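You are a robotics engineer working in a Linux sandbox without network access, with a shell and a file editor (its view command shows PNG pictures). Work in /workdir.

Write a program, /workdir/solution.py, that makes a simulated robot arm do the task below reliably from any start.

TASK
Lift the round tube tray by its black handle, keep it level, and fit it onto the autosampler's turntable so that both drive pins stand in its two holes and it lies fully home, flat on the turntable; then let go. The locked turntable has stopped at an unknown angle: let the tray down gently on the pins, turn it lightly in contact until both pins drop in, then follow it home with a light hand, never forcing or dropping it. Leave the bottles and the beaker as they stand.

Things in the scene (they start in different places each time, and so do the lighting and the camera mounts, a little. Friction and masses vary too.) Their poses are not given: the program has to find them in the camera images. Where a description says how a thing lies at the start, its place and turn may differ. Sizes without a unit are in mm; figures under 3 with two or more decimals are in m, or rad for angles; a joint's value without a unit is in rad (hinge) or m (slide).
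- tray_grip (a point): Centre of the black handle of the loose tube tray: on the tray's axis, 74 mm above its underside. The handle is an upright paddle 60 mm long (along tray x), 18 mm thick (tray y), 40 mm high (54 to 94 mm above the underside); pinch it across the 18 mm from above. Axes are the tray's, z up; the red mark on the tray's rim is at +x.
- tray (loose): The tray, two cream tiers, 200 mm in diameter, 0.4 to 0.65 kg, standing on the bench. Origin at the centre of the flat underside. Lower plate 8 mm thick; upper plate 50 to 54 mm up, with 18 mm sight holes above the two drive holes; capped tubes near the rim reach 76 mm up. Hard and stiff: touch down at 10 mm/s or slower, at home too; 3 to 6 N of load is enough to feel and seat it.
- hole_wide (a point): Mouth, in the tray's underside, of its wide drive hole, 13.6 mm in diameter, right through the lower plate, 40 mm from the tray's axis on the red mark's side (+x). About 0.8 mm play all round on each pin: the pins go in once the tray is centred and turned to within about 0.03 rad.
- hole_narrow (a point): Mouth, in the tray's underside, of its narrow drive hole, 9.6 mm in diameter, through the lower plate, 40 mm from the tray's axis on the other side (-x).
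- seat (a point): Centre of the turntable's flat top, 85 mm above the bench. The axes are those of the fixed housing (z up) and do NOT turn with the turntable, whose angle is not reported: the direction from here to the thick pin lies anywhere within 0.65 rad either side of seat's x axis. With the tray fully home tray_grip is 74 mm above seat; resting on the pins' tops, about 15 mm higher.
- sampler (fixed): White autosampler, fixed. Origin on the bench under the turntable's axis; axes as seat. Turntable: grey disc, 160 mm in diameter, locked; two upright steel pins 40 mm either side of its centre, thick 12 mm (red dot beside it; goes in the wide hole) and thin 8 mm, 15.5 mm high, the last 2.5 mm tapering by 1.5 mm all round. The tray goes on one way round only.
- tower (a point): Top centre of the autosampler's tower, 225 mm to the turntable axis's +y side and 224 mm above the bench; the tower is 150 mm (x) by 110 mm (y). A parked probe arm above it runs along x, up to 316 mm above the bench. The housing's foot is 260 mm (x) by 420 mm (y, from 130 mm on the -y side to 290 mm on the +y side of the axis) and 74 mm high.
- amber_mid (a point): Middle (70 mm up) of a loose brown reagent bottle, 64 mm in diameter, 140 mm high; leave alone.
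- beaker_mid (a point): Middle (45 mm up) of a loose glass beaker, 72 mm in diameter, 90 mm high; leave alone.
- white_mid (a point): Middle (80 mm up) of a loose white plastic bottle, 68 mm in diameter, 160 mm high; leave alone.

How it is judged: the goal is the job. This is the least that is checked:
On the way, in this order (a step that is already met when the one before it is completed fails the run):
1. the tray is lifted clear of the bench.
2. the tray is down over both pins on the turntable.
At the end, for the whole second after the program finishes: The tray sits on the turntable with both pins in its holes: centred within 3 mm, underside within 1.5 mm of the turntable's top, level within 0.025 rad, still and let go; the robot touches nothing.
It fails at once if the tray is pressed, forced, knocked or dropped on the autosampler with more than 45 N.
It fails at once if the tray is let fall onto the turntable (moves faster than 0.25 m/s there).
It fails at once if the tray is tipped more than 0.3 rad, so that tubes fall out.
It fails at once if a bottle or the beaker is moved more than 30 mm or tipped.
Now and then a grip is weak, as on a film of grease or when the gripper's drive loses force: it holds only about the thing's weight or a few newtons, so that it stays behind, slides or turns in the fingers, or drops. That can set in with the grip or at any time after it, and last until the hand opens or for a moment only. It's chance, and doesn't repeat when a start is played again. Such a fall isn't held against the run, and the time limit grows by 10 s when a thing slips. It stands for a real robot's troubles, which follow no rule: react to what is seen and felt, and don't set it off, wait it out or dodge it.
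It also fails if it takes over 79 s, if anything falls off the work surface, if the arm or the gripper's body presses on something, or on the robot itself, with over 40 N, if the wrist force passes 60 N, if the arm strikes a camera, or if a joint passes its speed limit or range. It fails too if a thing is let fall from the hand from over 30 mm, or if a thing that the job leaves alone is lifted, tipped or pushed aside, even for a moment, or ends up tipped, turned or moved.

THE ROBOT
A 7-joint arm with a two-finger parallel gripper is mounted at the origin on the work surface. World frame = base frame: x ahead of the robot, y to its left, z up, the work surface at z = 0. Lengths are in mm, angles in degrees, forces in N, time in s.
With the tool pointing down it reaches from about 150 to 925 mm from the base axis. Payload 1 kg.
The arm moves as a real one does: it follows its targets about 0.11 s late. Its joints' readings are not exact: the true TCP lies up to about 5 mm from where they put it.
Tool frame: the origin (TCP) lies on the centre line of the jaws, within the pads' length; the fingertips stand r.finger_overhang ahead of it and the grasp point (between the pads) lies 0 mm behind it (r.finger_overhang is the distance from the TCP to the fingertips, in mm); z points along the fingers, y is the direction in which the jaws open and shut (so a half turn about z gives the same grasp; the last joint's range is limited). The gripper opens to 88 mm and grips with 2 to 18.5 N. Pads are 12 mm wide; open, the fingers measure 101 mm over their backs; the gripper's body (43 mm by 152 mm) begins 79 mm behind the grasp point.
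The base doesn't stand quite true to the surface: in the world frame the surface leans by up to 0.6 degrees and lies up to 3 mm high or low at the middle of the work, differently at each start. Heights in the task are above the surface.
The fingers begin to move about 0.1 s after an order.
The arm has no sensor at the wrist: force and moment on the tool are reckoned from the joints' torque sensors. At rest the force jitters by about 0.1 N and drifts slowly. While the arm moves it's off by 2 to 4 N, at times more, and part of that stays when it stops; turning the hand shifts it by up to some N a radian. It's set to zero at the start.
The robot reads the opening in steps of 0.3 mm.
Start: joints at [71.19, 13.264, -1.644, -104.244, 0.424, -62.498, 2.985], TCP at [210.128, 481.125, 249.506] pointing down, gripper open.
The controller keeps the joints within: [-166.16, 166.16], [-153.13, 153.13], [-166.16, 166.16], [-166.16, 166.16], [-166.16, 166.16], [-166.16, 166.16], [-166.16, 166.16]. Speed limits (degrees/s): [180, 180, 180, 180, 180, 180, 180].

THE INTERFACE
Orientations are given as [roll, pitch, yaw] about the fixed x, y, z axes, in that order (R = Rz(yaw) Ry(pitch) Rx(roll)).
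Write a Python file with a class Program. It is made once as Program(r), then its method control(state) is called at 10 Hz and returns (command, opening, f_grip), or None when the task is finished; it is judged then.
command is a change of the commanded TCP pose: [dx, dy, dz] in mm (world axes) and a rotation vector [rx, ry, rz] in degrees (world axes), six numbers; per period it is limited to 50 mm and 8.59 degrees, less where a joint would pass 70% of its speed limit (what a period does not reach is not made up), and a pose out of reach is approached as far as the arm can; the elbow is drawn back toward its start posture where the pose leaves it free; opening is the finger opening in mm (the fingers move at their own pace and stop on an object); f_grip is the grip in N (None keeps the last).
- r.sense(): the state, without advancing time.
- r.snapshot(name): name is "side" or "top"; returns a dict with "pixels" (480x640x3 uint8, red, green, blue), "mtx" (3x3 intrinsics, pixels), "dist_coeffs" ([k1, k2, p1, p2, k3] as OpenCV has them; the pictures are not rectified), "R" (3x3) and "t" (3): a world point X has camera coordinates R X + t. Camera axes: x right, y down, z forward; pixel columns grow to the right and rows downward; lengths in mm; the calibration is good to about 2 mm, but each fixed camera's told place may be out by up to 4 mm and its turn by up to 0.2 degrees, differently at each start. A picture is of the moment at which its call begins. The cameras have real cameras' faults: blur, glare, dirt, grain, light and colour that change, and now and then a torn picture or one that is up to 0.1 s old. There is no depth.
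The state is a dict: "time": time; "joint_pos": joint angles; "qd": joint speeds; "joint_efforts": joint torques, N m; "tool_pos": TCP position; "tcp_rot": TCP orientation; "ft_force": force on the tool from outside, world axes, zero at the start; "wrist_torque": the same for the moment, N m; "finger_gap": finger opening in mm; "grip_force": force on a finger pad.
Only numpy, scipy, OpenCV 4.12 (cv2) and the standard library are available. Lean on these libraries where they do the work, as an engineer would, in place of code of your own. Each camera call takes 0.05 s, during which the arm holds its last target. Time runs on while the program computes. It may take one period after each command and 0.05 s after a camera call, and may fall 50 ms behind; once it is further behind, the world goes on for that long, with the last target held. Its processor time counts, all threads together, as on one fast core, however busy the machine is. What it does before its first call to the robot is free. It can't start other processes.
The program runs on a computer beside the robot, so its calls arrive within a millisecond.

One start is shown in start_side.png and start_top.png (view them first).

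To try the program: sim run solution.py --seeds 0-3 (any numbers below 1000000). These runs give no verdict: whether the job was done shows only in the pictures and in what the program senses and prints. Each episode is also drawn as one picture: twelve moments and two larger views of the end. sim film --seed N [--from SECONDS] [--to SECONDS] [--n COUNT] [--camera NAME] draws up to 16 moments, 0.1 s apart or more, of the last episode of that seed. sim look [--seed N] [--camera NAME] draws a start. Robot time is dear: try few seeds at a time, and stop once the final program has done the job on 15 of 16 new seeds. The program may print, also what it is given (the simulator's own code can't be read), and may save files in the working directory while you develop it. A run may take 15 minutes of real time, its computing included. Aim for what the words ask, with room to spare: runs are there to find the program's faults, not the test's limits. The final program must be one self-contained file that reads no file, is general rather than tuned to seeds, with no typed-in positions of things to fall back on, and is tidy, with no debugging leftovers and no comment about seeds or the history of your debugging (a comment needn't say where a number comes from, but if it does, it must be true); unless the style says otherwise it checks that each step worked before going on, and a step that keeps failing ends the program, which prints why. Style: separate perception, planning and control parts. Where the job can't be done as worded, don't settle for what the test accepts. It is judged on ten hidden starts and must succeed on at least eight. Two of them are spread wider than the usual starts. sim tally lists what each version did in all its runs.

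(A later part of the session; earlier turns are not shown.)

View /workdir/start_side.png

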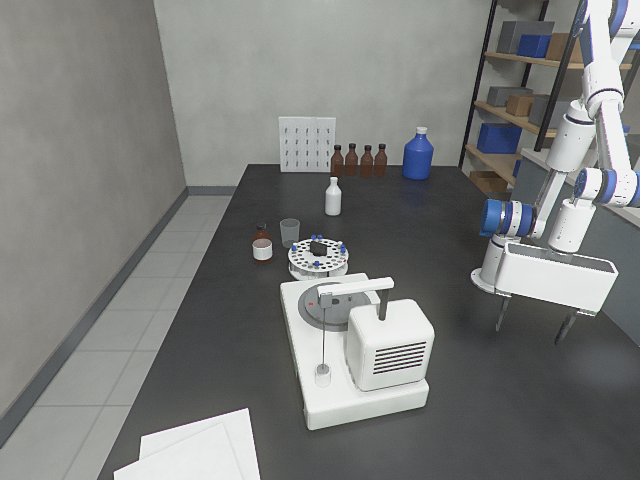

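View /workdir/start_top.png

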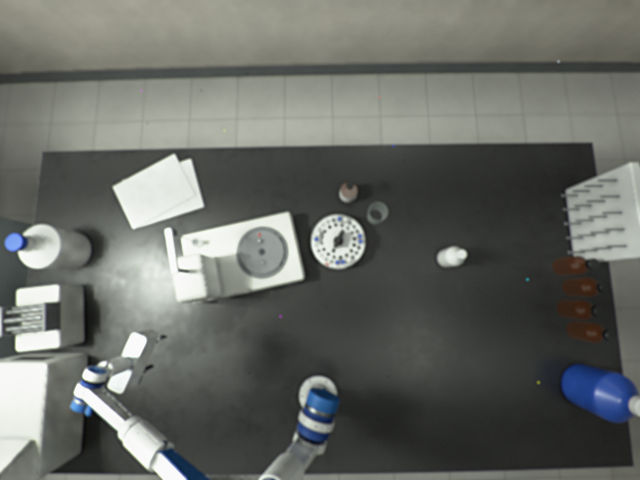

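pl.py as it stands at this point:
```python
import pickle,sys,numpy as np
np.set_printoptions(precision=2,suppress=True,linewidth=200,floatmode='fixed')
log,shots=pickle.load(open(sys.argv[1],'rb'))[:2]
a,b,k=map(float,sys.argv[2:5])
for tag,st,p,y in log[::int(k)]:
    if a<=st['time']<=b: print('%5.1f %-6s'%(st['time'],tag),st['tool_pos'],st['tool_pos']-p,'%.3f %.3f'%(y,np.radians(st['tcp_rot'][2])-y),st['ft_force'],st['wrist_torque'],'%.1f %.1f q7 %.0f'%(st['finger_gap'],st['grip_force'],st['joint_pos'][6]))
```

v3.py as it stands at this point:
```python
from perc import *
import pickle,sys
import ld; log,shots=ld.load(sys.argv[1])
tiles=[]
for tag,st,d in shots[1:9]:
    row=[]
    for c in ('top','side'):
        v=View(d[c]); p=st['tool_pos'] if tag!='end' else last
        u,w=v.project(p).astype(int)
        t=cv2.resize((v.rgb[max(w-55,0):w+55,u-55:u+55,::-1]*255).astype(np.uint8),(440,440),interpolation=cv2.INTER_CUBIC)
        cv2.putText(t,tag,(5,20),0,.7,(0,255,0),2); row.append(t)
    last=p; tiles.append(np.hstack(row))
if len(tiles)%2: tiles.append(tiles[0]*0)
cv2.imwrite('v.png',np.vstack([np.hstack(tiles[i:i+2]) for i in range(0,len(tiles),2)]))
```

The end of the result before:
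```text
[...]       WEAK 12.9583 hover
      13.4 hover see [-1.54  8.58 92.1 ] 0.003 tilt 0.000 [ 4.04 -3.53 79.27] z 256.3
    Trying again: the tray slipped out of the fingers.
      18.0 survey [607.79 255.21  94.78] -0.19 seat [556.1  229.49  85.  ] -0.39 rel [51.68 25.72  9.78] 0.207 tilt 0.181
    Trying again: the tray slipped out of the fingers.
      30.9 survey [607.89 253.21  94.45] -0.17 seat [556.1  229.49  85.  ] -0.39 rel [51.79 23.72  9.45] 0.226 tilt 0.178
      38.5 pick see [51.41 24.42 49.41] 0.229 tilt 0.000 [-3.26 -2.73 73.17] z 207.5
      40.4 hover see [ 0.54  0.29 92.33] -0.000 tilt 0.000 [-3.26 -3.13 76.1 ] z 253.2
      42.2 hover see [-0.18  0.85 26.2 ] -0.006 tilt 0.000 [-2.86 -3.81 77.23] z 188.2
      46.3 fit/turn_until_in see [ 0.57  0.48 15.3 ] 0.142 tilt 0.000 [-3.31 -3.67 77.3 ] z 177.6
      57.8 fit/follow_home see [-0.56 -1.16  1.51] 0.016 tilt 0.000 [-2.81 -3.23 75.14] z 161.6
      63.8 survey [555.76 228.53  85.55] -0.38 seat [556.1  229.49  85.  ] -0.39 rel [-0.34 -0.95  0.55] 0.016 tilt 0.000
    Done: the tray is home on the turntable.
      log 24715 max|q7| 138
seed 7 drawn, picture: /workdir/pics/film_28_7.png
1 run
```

```bash
cd /workdir; ls -lt data/r_* | head -4; f=$(ls -t data/r_*|sed -n 4p); cp $f old/s10b.pkl; python3 pl.py $f 30.5 38 2 | cut -c1-180;python3 pl.py $f 58.5 62 3 | cut -c1-180; python3 pl.py data/r_24715.pkl 22.5 28 1 | cut -c1-180; sim film --seed 7 --from 22 --to 28 --n 12
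```

```bash
cd /workdir; sleep 5; sed -i 's/in shots\[1:9\]/in shots[int(sys.argv[2]):][:8]/' v3.py; python3 v3.py old/s10b.pkl 7
```

View /workdir/v.png

```text
-rw-r--r-- 1 agent agent 16132247 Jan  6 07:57 data/r_24715.pkl
-rw-r--r-- 1 agent agent 16005867 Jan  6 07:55 data/r_21241.pkl
-rw-r--r-- 1 agent agent 14657007 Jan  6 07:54 data/r_18001.pkl
-rw-r--r-- 1 agent agent 29739955 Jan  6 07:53 data/r_11727.pkl
 30.7 fit/turn_until_in [586.55 160.31 176.91] [-0.13  0.99 -0.12] -0.088 0.001 [ 4.48  1.44 -3.17] [ 0.03 -0.78 -0.03] 17.9 18.5 q7 24
 30.9 fit/turn_until_in/turn_on_pins [586.57 159.90 176.91] [-0.34  0.96  0.20] -0.100 0.007 [ 4.42  1.96 -3.41] [ 0.01 -0.66 -0.08] 17.9 18.5 q7 24
 31.1 fit/turn_until_in/turn_on_pins [586.54 158.82 176.96] [-0.59  0.26  0.11] -0.112 0.006 [ 4.04  3.36 -2.91] [-0.03 -0.52 -0.26] 17.9 18.5 q7 25
 31.3 fit/turn_until_in/turn_on_pins [586.58 158.30 176.93] [-0.77  0.13  0.17] -0.124 0.006 [ 3.91  3.56 -2.94] [ 0.07 -0.57 -0.28] 17.9 18.5 q7 25
 31.5 fit/turn_until_in/turn_on_pins [586.89 157.79 176.64] [-0.67 -0.00  0.04] -0.136 0.006 [ 2.98  2.86 -3.57] [ 0.13 -0.59 -0.28] 17.9 18.5 q7 26
 31.7 fit/turn_until_in/turn_on_pins [587.19 157.31 176.22] [-0.59 -0.10  0.01] -0.148 0.006 [ 2.83  3.73 -3.18] [-0.02 -0.50 -0.38] 17.9 18.5 q7 26
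 31.9 fit/turn_until_in/turn_on_pins [587.42 157.31 175.41] [-0.60 -0.05 -0.30] -0.136 -0.006 [ 4.03  3.74 -5.72] [ 0.06 -0.42 -0.17] 17.9 18.5 q7 26
 32.1 fit/turn_until_in/turn_on_pins [587.79 157.32 174.98] [-0.04 -0.03  0.53] -0.136 -0.001 [ 3.26  3.29 -5.37] [ 0.00 -0.25 -0.18] 17.9 18.5 q7 26
 32.3 fit/turn_until_in/turn_on_pins [587.88 157.16 174.59] [ 0.05 -0.19  0.49] -0.136 -0.001 [ 2.54  2.57 -4.98] [ 0.05 -0.27 -0.21] 17.9 18.5 q7 26
 32.5 fit/turn_until_in/turn_on_pins [587.91 157.12 174.40] [ 0.08 -0.21  0.44] -0.136 -0.001 [ 2.08  2.39 -4.57] [ 0.02 -0.30 -0.25] 17.9 18.5 q7 26
 32.7 fit/turn_until_in/turn_on_pins [587.98 157.07 174.14] [ 0.13 -0.23  0.32] -0.132 -0.003 [ 1.78  2.39 -3.99] [-0.07 -0.23 -0.34] 17.9 18.5 q7 26
 32.9 fit/turn_until_in/turn_on_pins [587.98 156.99 173.94] [ 0.10 -0.25  0.12] -0.125 -0.004 [ 1.51  2.02 -2.85] [-0.17 -0.18 -0.35] 17.9 18.5 q7 26
 33.1 fit/turn_until_in/turn_on_pins [587.97 156.94 173.83] [ 0.08 -0.25 -0.01] -0.118 -0.004 [ 0.82  1.71 -2.31] [-0.14 -0.15 -0.45] 17.9 18.6 q7 25
 33.3 fit/turn_until_in/turn_on_pins [587.88 156.94 173.67] [-0.03 -0.23 -0.26] -0.110 -0.005 [-0.38  1.60 -1.41] [-0.21 -0.11 -0.63] 17.9 18.8 q7 25
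 33.5 fit/turn_until_in/turn_on_pins [587.90 156.92 173.62] [-0.00 -0.23 -0.28] -0.103 -0.005 [-1.28  1.15 -0.66] [-0.19 -0.09 -0.67] 17.9 18.9 q7 25
 33.7 fit/turn_until_in/turn_on_pins [587.91 156.91 173.51] [ 0.01 -0.22 -0.34] -0.096 -0.004 [-0.05  0.96 -0.55] [-0.18  0.01 -0.46] 17.9 18.9 q7 24
 33.9 fit/turn_until_in/turn_on_pins [587.79 156.88 173.52] [-0.11 -0.22 -0.22] -0.089 -0.004 [ 0.53  0.66 -1.15] [-0.16  0.05 -0.37] 17.9 19.0 q7 24
 34.1 fit/turn_until_in/hold_height [587.72 156.91 173.47] [-0.17 -0.17 -0.02] -0.088 -0.001 [ 0.55  0.40 -0.87] [-0.25  0.11 -0.46] 17.9 19.2 q7 24
 34.7 fit/turn_until_in/regrip/hold_height [587.78 156.94 173.46] [-0.11 -0.14  0.00] -0.088 -0.000 [-0.11 -0.10 -0.75] [-0.23  0.23 -0.40] 17.9 19.2 q7 23
 34.9 fit/turn_until_in/regrip/hold_height [588.02 157.04 173.67] [ 0.13 -0.05 -0.02] -0.088 0.003 [0.98 1.34 1.74] [-0.31  0.30 -0.04] 25.9 0.0 q7 23
 35.1 fit/turn_until_in/regrip [587.95 157.32 173.68] [0.06 0.23 0.07] -0.088 0.002 [1.03 1.05 1.35] [-0.24  0.27  0.00] 25.9 0.0 q7 23
 35.3 fit/turn_until_in/regrip [587.72 157.82 173.65] [-0.17  0.74  0.11] -0.088 0.002 [0.78 0.81 1.49] [-0.27  0.27 -0.02] 25.9 0.0 q7 23
 35.5 fit/turn_until_in/regrip/close [587.50 156.91 173.68] [-0.39 -0.17  0.15] -0.088 -0.000 [ 0.18 -0.15  1.89] [-0.64  0.48 -0.08] 18.2 18.2 q7 23
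 35.7 fit/turn_until_in/regrip/close [587.52 156.85 173.70] [-0.38 -0.24  0.16] -0.088 -0.001 [0.84 0.57 1.70] [-0.42  0.53 -0.03] 18.2 18.1 q7 23
 35.9 fit/turn_until_in/regrip/close [587.51 156.87 173.69] [-0.38 -0.21  0.16] -0.088 -0.000 [0.75 0.56 1.76] [-0.48  0.54 -0.06] 18.2 18.2 q7 23
 36.1 move   [587.22 156.82 173.74] [-0.67 -0.26 -4.09] -0.088 0.000 [ 1.86  0.63 -2.68] [-0.55  0.42 -0.01] 18.2 18.0 q7 23
 36.3 move   [586.84 156.83 179.83] [-1.05 -0.25 -6.59] -0.088 0.000 [ 0.23  0.77 -2.95] [-0.56  0.39 -0.10] 18.2 17.9 q7 23
 36.5 move   [587.69 157.26 188.87] [-0.20  0.17 -1.85] -0.088 0.000 [-0.62  0.21 -4.16] [-0.16  0.13 -0.10] 18.2 17.9 q7 23
 36.7 move   [587.67 157.40 190.54] [-0.22  0.31 -0.17] -0.088 0.000 [-0.37  0.64 -4.17] [-0.26  0.21 -0.13] 18.2 17.9 q7 23
 37.2 hover  [587.83 157.46 190.68] [-0.06  0.37 -0.04] -0.088 0.001 [-0.69  0.74 -3.98] [-0.32  0.22 -0.15] 18.2 17.9 q7 23
 37.4 hover/move [587.13 157.15 192.52] [ 0.75 -1.34 -3.36] -0.070 -0.011 [-0.19  1.17 -5.34] [-0.21  0.12 -0.19] 18.2 17.9 q7 23
 37.6 hover/move [585.81 157.98 199.68] [ 0.93 -1.91 -1.35] -0.051 -0.009 [-0.34  1.05 -5.76] [-0.12  0.00 -0.18] 18.2 17.9 q7 22
 37.8 hover/move [585.04 159.61 201.37] [ 0.16 -0.28  0.34] -0.051 -0.001 [-0.56  2.34 -6.43] [-0.20 -0.06 -0.37] 18.2 17.9 q7 22
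 58.8 fit/turn_until_in/turn_on_pins [585.66 161.62 178.41] [ 0.41 -0.16  0.12] -0.038 0.005 [ 2.53  0.35 -2.68] [-0.40 -0.07  0.09] 18.2 17.9 q7 21
 59.1 fit/turn_until_in/turn_on_pins [585.16 161.43 178.49] [ 0.57 -0.34  0.01] -0.056 0.006 [ 3.67 -0.73 -2.52] [-0.62 -0.13  0.22] 18.2 17.8 q7 22
 59.4 fit/turn_until_in/turn_on_pins [584.75 160.93 178.47] [ 0.82 -0.85  0.34] -0.074 0.005 [ 4.48 -1.07 -2.97] [-0.77 -0.46  0.13] 18.2 17.7 q7 23
 59.7 fit/turn_until_in/turn_on_pins [584.17 161.10 178.50] [ 0.90 -0.68  0.20] -0.092 0.005 [ 6.04 -2.03 -3.22] [-1.02 -0.61  0.22] 17.9 18.1 q7 24
 60.0 fit/turn_until_in/turn_on_pins [583.48 161.28 178.72] [0.54 0.08 0.38] -0.074 -0.008 [ 5.35 -1.76 -3.00] [-0.53 -0.68  0.22] 17.9 18.3 q7 23
 60.3 fit/turn_until_in/turn_on_pins [582.83 162.15 178.86] [0.22 1.52 0.22] -0.056 -0.005 [ 5.81 -0.78 -3.45] [-0.31 -0.84  0.21] 17.9 18.5 q7 22
 60.6 fit/turn_until_in/turn_on_pins [582.30 161.81 178.70] [0.02 1.75 0.25] -0.038 -0.005 [ 5.51  1.53 -3.43] [ 0.04 -0.85 -0.01] 17.9 18.5 q7 21
 61.3 fit/turn_until_in [582.09 161.09 178.61] [-0.08  1.22 -0.04] -0.032 0.001 [ 5.93  3.34 -3.96] [ 0.50 -0.78 -0.01] 17.9 18.5 q7 21
 61.6 fit/turn_until_in/regrip/hold_height [580.21 158.94 178.21] [-1.96 -0.93  0.02] -0.032 0.001 [ 1.10  1.23 -0.43] [0.05 0.14 0.10] 25.9 0.2 q7 21
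 61.9 fit/turn_until_in/regrip [581.43 159.02 178.24] [-0.74 -0.85  0.91] -0.032 -0.001 [ 0.69  0.63 -1.15] [0.21 0.02 0.12] 25.9 0.2 q7 21
 22.5 pick/move [609.45 274.09 214.16] [ 0.06 -0.07  0.37] 2.957 -0.000 [-4.66  1.45  0.47] [ 0.16  0.51 -0.32] 60.1 0.0 q7 -135
 22.6 pick/move [609.52 274.15 213.92] [0.21 0.28 1.81] 2.957 -0.000 [-4.39  1.38  0.49] [ 0.18  0.47 -0.32] 60.1 0.0 q7 -136
 22.7 pick/move [609.87 274.06 212.11] [0.80 1.04 4.81] 2.957 0.000 [-3.77  1.79  0.14] [ 0.25  0.36 -0.31] 60.1 0.0 q7 -136
 22.8 pick/move [609.50 273.14 207.05] [0.78 1.39 6.92] 2.957 0.000 [-4.28  1.38 -0.02] [ 0.20  0.40 -0.31] 60.1 0.0 q7 -136
 22.9 pick/move [608.91 271.71 199.60] [0.61 1.45 7.93] 2.957 0.000 [-4.75  0.45  0.94] [ 0.05  0.56 -0.29] 60.1 0.0 q7 -136
 23.0 pick/move [608.32 270.14 191.07] [0.44 1.38 7.88] 2.957 -0.000 [-4.58  1.27  0.76] [ 0.15  0.51 -0.32] 60.1 0.0 q7 -136
 23.1 pick/move [607.81 268.60 182.76] [0.29 1.11 6.75] 2.957 -0.000 [-5.24  1.08  0.74] [ 0.12  0.57 -0.33] 60.1 0.0 q7 -136
 23.2 pick/move [607.40 267.33 175.84] [0.12 0.68 4.63] 2.957 -0.000 [-3.91  1.53 -0.91] [ 0.27  0.32 -0.30] 60.1 0.0 q7 -136
 23.3 pick/move [607.17 266.52 171.38] [-0.03  0.17  1.85] 2.957 -0.000 [-4.26  0.48 -1.64] [ 0.17  0.31 -0.25] 60.1 0.0 q7 -136
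 23.4 pick/move [607.18 266.26 169.72] [-0.02 -0.08  0.19] 2.957 -0.000 [-5.24  1.39 -1.67] [ 0.27  0.44 -0.36] 60.1 0.0 q7 -136
 23.5 pick/move [607.26 266.32 169.64] [ 0.07 -0.03  0.11] 2.957 0.000 [-5.46  1.09 -1.87] [ 0.28  0.45 -0.37] 60.1 0.0 q7 -136
 23.6 pick/move [607.18 266.31 169.64] [-0.02 -0.03  0.11] 2.957 0.000 [-5.37  1.23 -2.22] [ 0.30  0.43 -0.36] 60.1 0.0 q7 -136
 23.7 pick/close [607.06 266.24 169.50] [-0.14 -0.10 -0.03] 2.957 0.000 [-5.06  0.95 -2.10] [ 0.29  0.36 -0.33] 60.1 0.0 q7 -136
 23.8 pick/close [606.95 266.18 169.39] [-0.25 -0.17 -0.14] 2.957 0.000 [-5.06  1.26 -2.13] [ 0.28  0.36 -0.33] 48.3 0.0 q7 -136
 23.9 pick/close [606.86 266.12 169.24] [-0.34 -0.23 -0.29] 2.957 0.000 [-5.01  1.10 -2.38] [ 0.32  0.33 -0.34] 30.7 0.0 q7 -136
 24.0 pick/close [606.81 266.04 169.19] [-0.39 -0.31 -0.34] 2.957 -0.000 [-5.63  1.20 -2.26] [ 0.33  0.39 -0.37] 17.9 18.5 q7 -136
 24.1 pick/close [606.83 266.11 169.22] [-0.37 -0.24 -0.31] 2.957 -0.000 [-5.61  0.75 -2.46] [ 0.32  0.43 -0.39] 17.9 18.5 q7 -136
 24.2 pick/close [606.90 266.12 169.24] [-0.30 -0.23 -0.29] 2.957 -0.000 [-5.92  1.09 -2.99] [ 0.37  0.41 -0.45] 17.9 16.9 q7 -136
 24.3 pick/move [606.97 266.16 169.25] [-0.23 -0.19 -1.21] 2.957 -0.000 [-5.65  1.23 -3.81] [ 0.41  0.36 -0.44] 17.9 16.4 q7 -136
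 24.4 pick/move [606.96 266.37 169.77] [-0.24  0.03 -3.39] 2.957 0.000 [-5.39  0.92 -4.51] [ 0.44  0.32 -0.39] 17.9 16.4 q7 -136
 24.5 pick/move [606.87 266.66 171.56] [-0.33  0.31 -5.81] 2.957 0.000 [-5.33  0.16 -4.89] [ 0.41  0.31 -0.32] 17.9 16.4 q7 -136
 24.6 pick/move [606.93 267.07 176.17] [-0.26  0.72 -6.50] 2.957 0.001 [-6.00  1.91 -3.88] [ 0.56  0.45 -0.42] 17.9 16.4 q7 -136
 24.7 pick/move [607.07 267.26 182.24] [-0.13  0.91 -6.31] 2.957 0.001 [-5.49  0.90 -2.00] [ 0.35  0.50 -0.29] 17.9 16.4 q7 -136
 24.8 pick/move [607.21 267.08 188.59] [ 0.01  0.74 -5.83] 2.957 0.001 [-4.25  1.52 -1.31] [ 0.36  0.40 -0.26] 17.9 16.4 q7 -137
 24.9 pick/move [607.37 266.80 194.72] [ 0.17  0.45 -5.01] 2.957 0.001 [-1.72  1.62 -0.64] [ 0.32  0.16 -0.15] 17.6 16.4 q7 -137
 25.0 pick/move [607.57 266.74 200.14] [ 0.37  0.39 -3.79] 2.957 0.000 [-2.97  2.14  5.45] [ 0.39  0.27 -0.13] 15.5 16.9 q7 -137
 25.1 pick/move [607.79 265.87 204.92] [ 0.59 -0.48 -1.71] 2.957 -0.000 [-5.03  0.20  1.63] [ 0.01  0.61 -0.29] 1.9 0.0 q7 -137
 25.2 withdraw/release [607.59 265.45 206.71] [ 0.39 -0.90  0.07] 2.957 -0.001 [-4.88  0.55  1.13] [ 0.07  0.54 -0.30] 0.5 0.0 q7 -137
 25.3 withdraw/release [607.48 265.48 206.91] [ 0.28 -0.87  0.28] 2.957 -0.001 [-4.78  0.85  1.33] [ 0.07  0.57 -0.30] 12.0 0.0 q7 -137
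 25.4 withdraw/release [607.34 265.71 206.95] [ 0.15 -0.64  0.32] 2.957 -0.001 [-4.65  0.89  1.72] [ 0.05  0.59 -0.29] 29.9 0.0 q7 -137
 25.5 withdraw/release [607.31 265.93 207.04] [ 0.11 -0.42  0.40] 2.957 -0.000 [-4.83  1.10  2.44] [ 0.01  0.64 -0.31] 48.3 0.0 q7 -137
 25.6 withdraw/release [607.26 266.08 207.12] [ 0.06 -0.27  0.49] 2.957 -0.000 [-5.10  0.42  2.63] [-0.02  0.64 -0.29] 58.5 0.0 q7 -137
 25.7 withdraw [607.15 266.25 207.66] [-0.26 -0.84 -3.20] 2.957 -0.000 [-4.64  0.58  2.15] [-0.01  0.61 -0.28] 59.8 0.0 q7 -137
 25.8 withdraw [607.16 266.88 211.65] [ -0.80  -2.17 -10.27] 2.957 -0.000 [-4.44  1.36  0.83] [ 0.14  0.51 -0.32] 60.1 0.0 q7 -137
 25.9 withdraw [608.17 268.25 222.46] [ -0.46  -3.22 -13.14] 2.957 -0.001 [-5.47  1.96 -0.59] [ 0.27  0.53 -0.41] 60.1 0.0 q7 -137
 26.0 withdraw [609.59 270.14 236.19] [  0.41  -3.27 -10.48] 2.957 -0.002 [-5.46  1.11 -0.46] [ 0.21  0.52 -0.37] 60.1 0.0 q7 -137
 26.1 withdraw [610.22 272.61 246.73] [ 0.83 -1.56 -4.16] 2.957 -0.001 [-5.82  0.27 -0.42] [ 0.09  0.58 -0.33] 60.1 0.0 q7 -137
 26.2 withdraw [609.85 273.77 251.53] [ 0.46 -0.39 -3.13] 2.957 -0.001 [-6.11  1.75 -1.23] [ 0.31  0.56 -0.44] 60.1 0.0 q7 -137
 26.3 withdraw [609.12 273.69 255.93] [-0.28 -0.47 -9.47] 2.957 -0.000 [-5.58  1.76 -1.24] [ 0.29  0.52 -0.41] 60.1 0.0 q7 -137
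 26.4 withdraw [608.91 274.01 266.49] [ -0.48  -0.15 -15.00] 2.957 0.000 [-5.15  1.44 -1.58] [ 0.29  0.45 -0.38] 60.1 0.0 q7 -137
 26.5 withdraw [609.06 274.71 282.87] [ -0.33   0.54 -17.58] 2.957 0.001 [-4.52  1.41 -1.27] [ 0.26  0.39 -0.33] 60.1 0.0 q7 -138
 26.6 withdraw [609.04 275.36 301.70] [ -0.35   1.20 -17.71] 2.957 0.002 [-3.89 -0.36  0.03] [ 0.02  0.40 -0.20] 60.1 0.0 q7 -138
 26.7 withdraw [609.12 275.63 320.31] [ -0.27   1.46 -15.17] 2.957 0.002 [-3.96  1.27 -0.34] [ 0.24  0.35 -0.31] 60.1 0.0 q7 -138
 26.8 withdraw [609.20 275.77 335.98] [ -0.19   1.60 -10.25] 2.957 0.002 [-3.77  2.08 -1.56] [ 0.37  0.25 -0.32] 60.1 0.0 q7 -138
 26.9 withdraw [609.33 275.53 346.03] [-0.06  1.37 -3.97] 2.957 0.002 [-3.39  0.20 -0.31] [ 0.08  0.30 -0.17] 60.1 0.0 q7 -138
 27.0 withdraw/move [609.10 275.09 349.59] [ 0.88  0.32 -0.41] 2.951 0.006 [-4.00  0.73 -0.02] [ 0.15  0.37 -0.27] 60.1 0.0 q7 -138
 27.1 withdraw/move [608.29 275.26 350.32] [ 3.56 -1.32  0.32] 2.936 0.013 [-4.46  0.54  0.18] [ 0.12  0.46 -0.28] 60.1 0.0 q7 -138
 27.2 withdraw/move [604.52 277.32 350.18] [ 5.58 -2.26  0.18] 2.910 0.022 [-3.25 -0.29 -0.40] [ 0.07  0.31 -0.16] 60.1 0.0 q7 -137
 27.3 withdraw/move [598.52 279.99 349.99] [ 7.59 -3.73 -0.01] 2.875 0.031 [-3.35 -0.06  0.26] [ 0.03  0.37 -0.16] 60.1 0.0 q7 -135
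 27.4 withdraw/move [590.45 284.16 350.05] [ 9.64 -4.81  0.05] 2.830 0.040 [-4.28  0.65 -1.37] [ 0.19  0.37 -0.25] 60.1 0.0 q7 -132
 27.5 withdraw/move [580.24 289.51 350.10] [11.57 -5.76  0.10] 2.776 0.049 [-4.28  1.62 -1.59] [ 0.29  0.33 -0.30] 60.1 0.0 q7 -129
 27.6 withdraw/move [568.07 295.86 350.12] [13.39 -6.66  0.12] 2.713 0.057 [-3.79  1.85  0.49] [ 0.22  0.44 -0.28] 60.1 0.0 q7 -125
 27.7 withdraw/move [554.02 303.20 350.16] [15.04 -7.45  0.16] 2.643 0.065 [-2.86 -0.34  0.57] [-0.00  0.33 -0.06] 60.1 0.0 q7 -121
 27.8 withdraw/move [538.31 311.37 350.20] [16.53 -8.21  0.20] 2.566 0.072 [-3.28 -0.61  1.25] [-0.05  0.42 -0.06] 60.1 0.0 q7 -115
 27.9 withdraw/move [521.07 320.35 350.25] [17.82 -8.82  0.25] 2.483 0.078 [-3.86  0.31 -0.86] [ 0.12  0.33 -0.12] 60.1 0.0 q7 -110
picture: /workdir/pics/part_0_7.png
```

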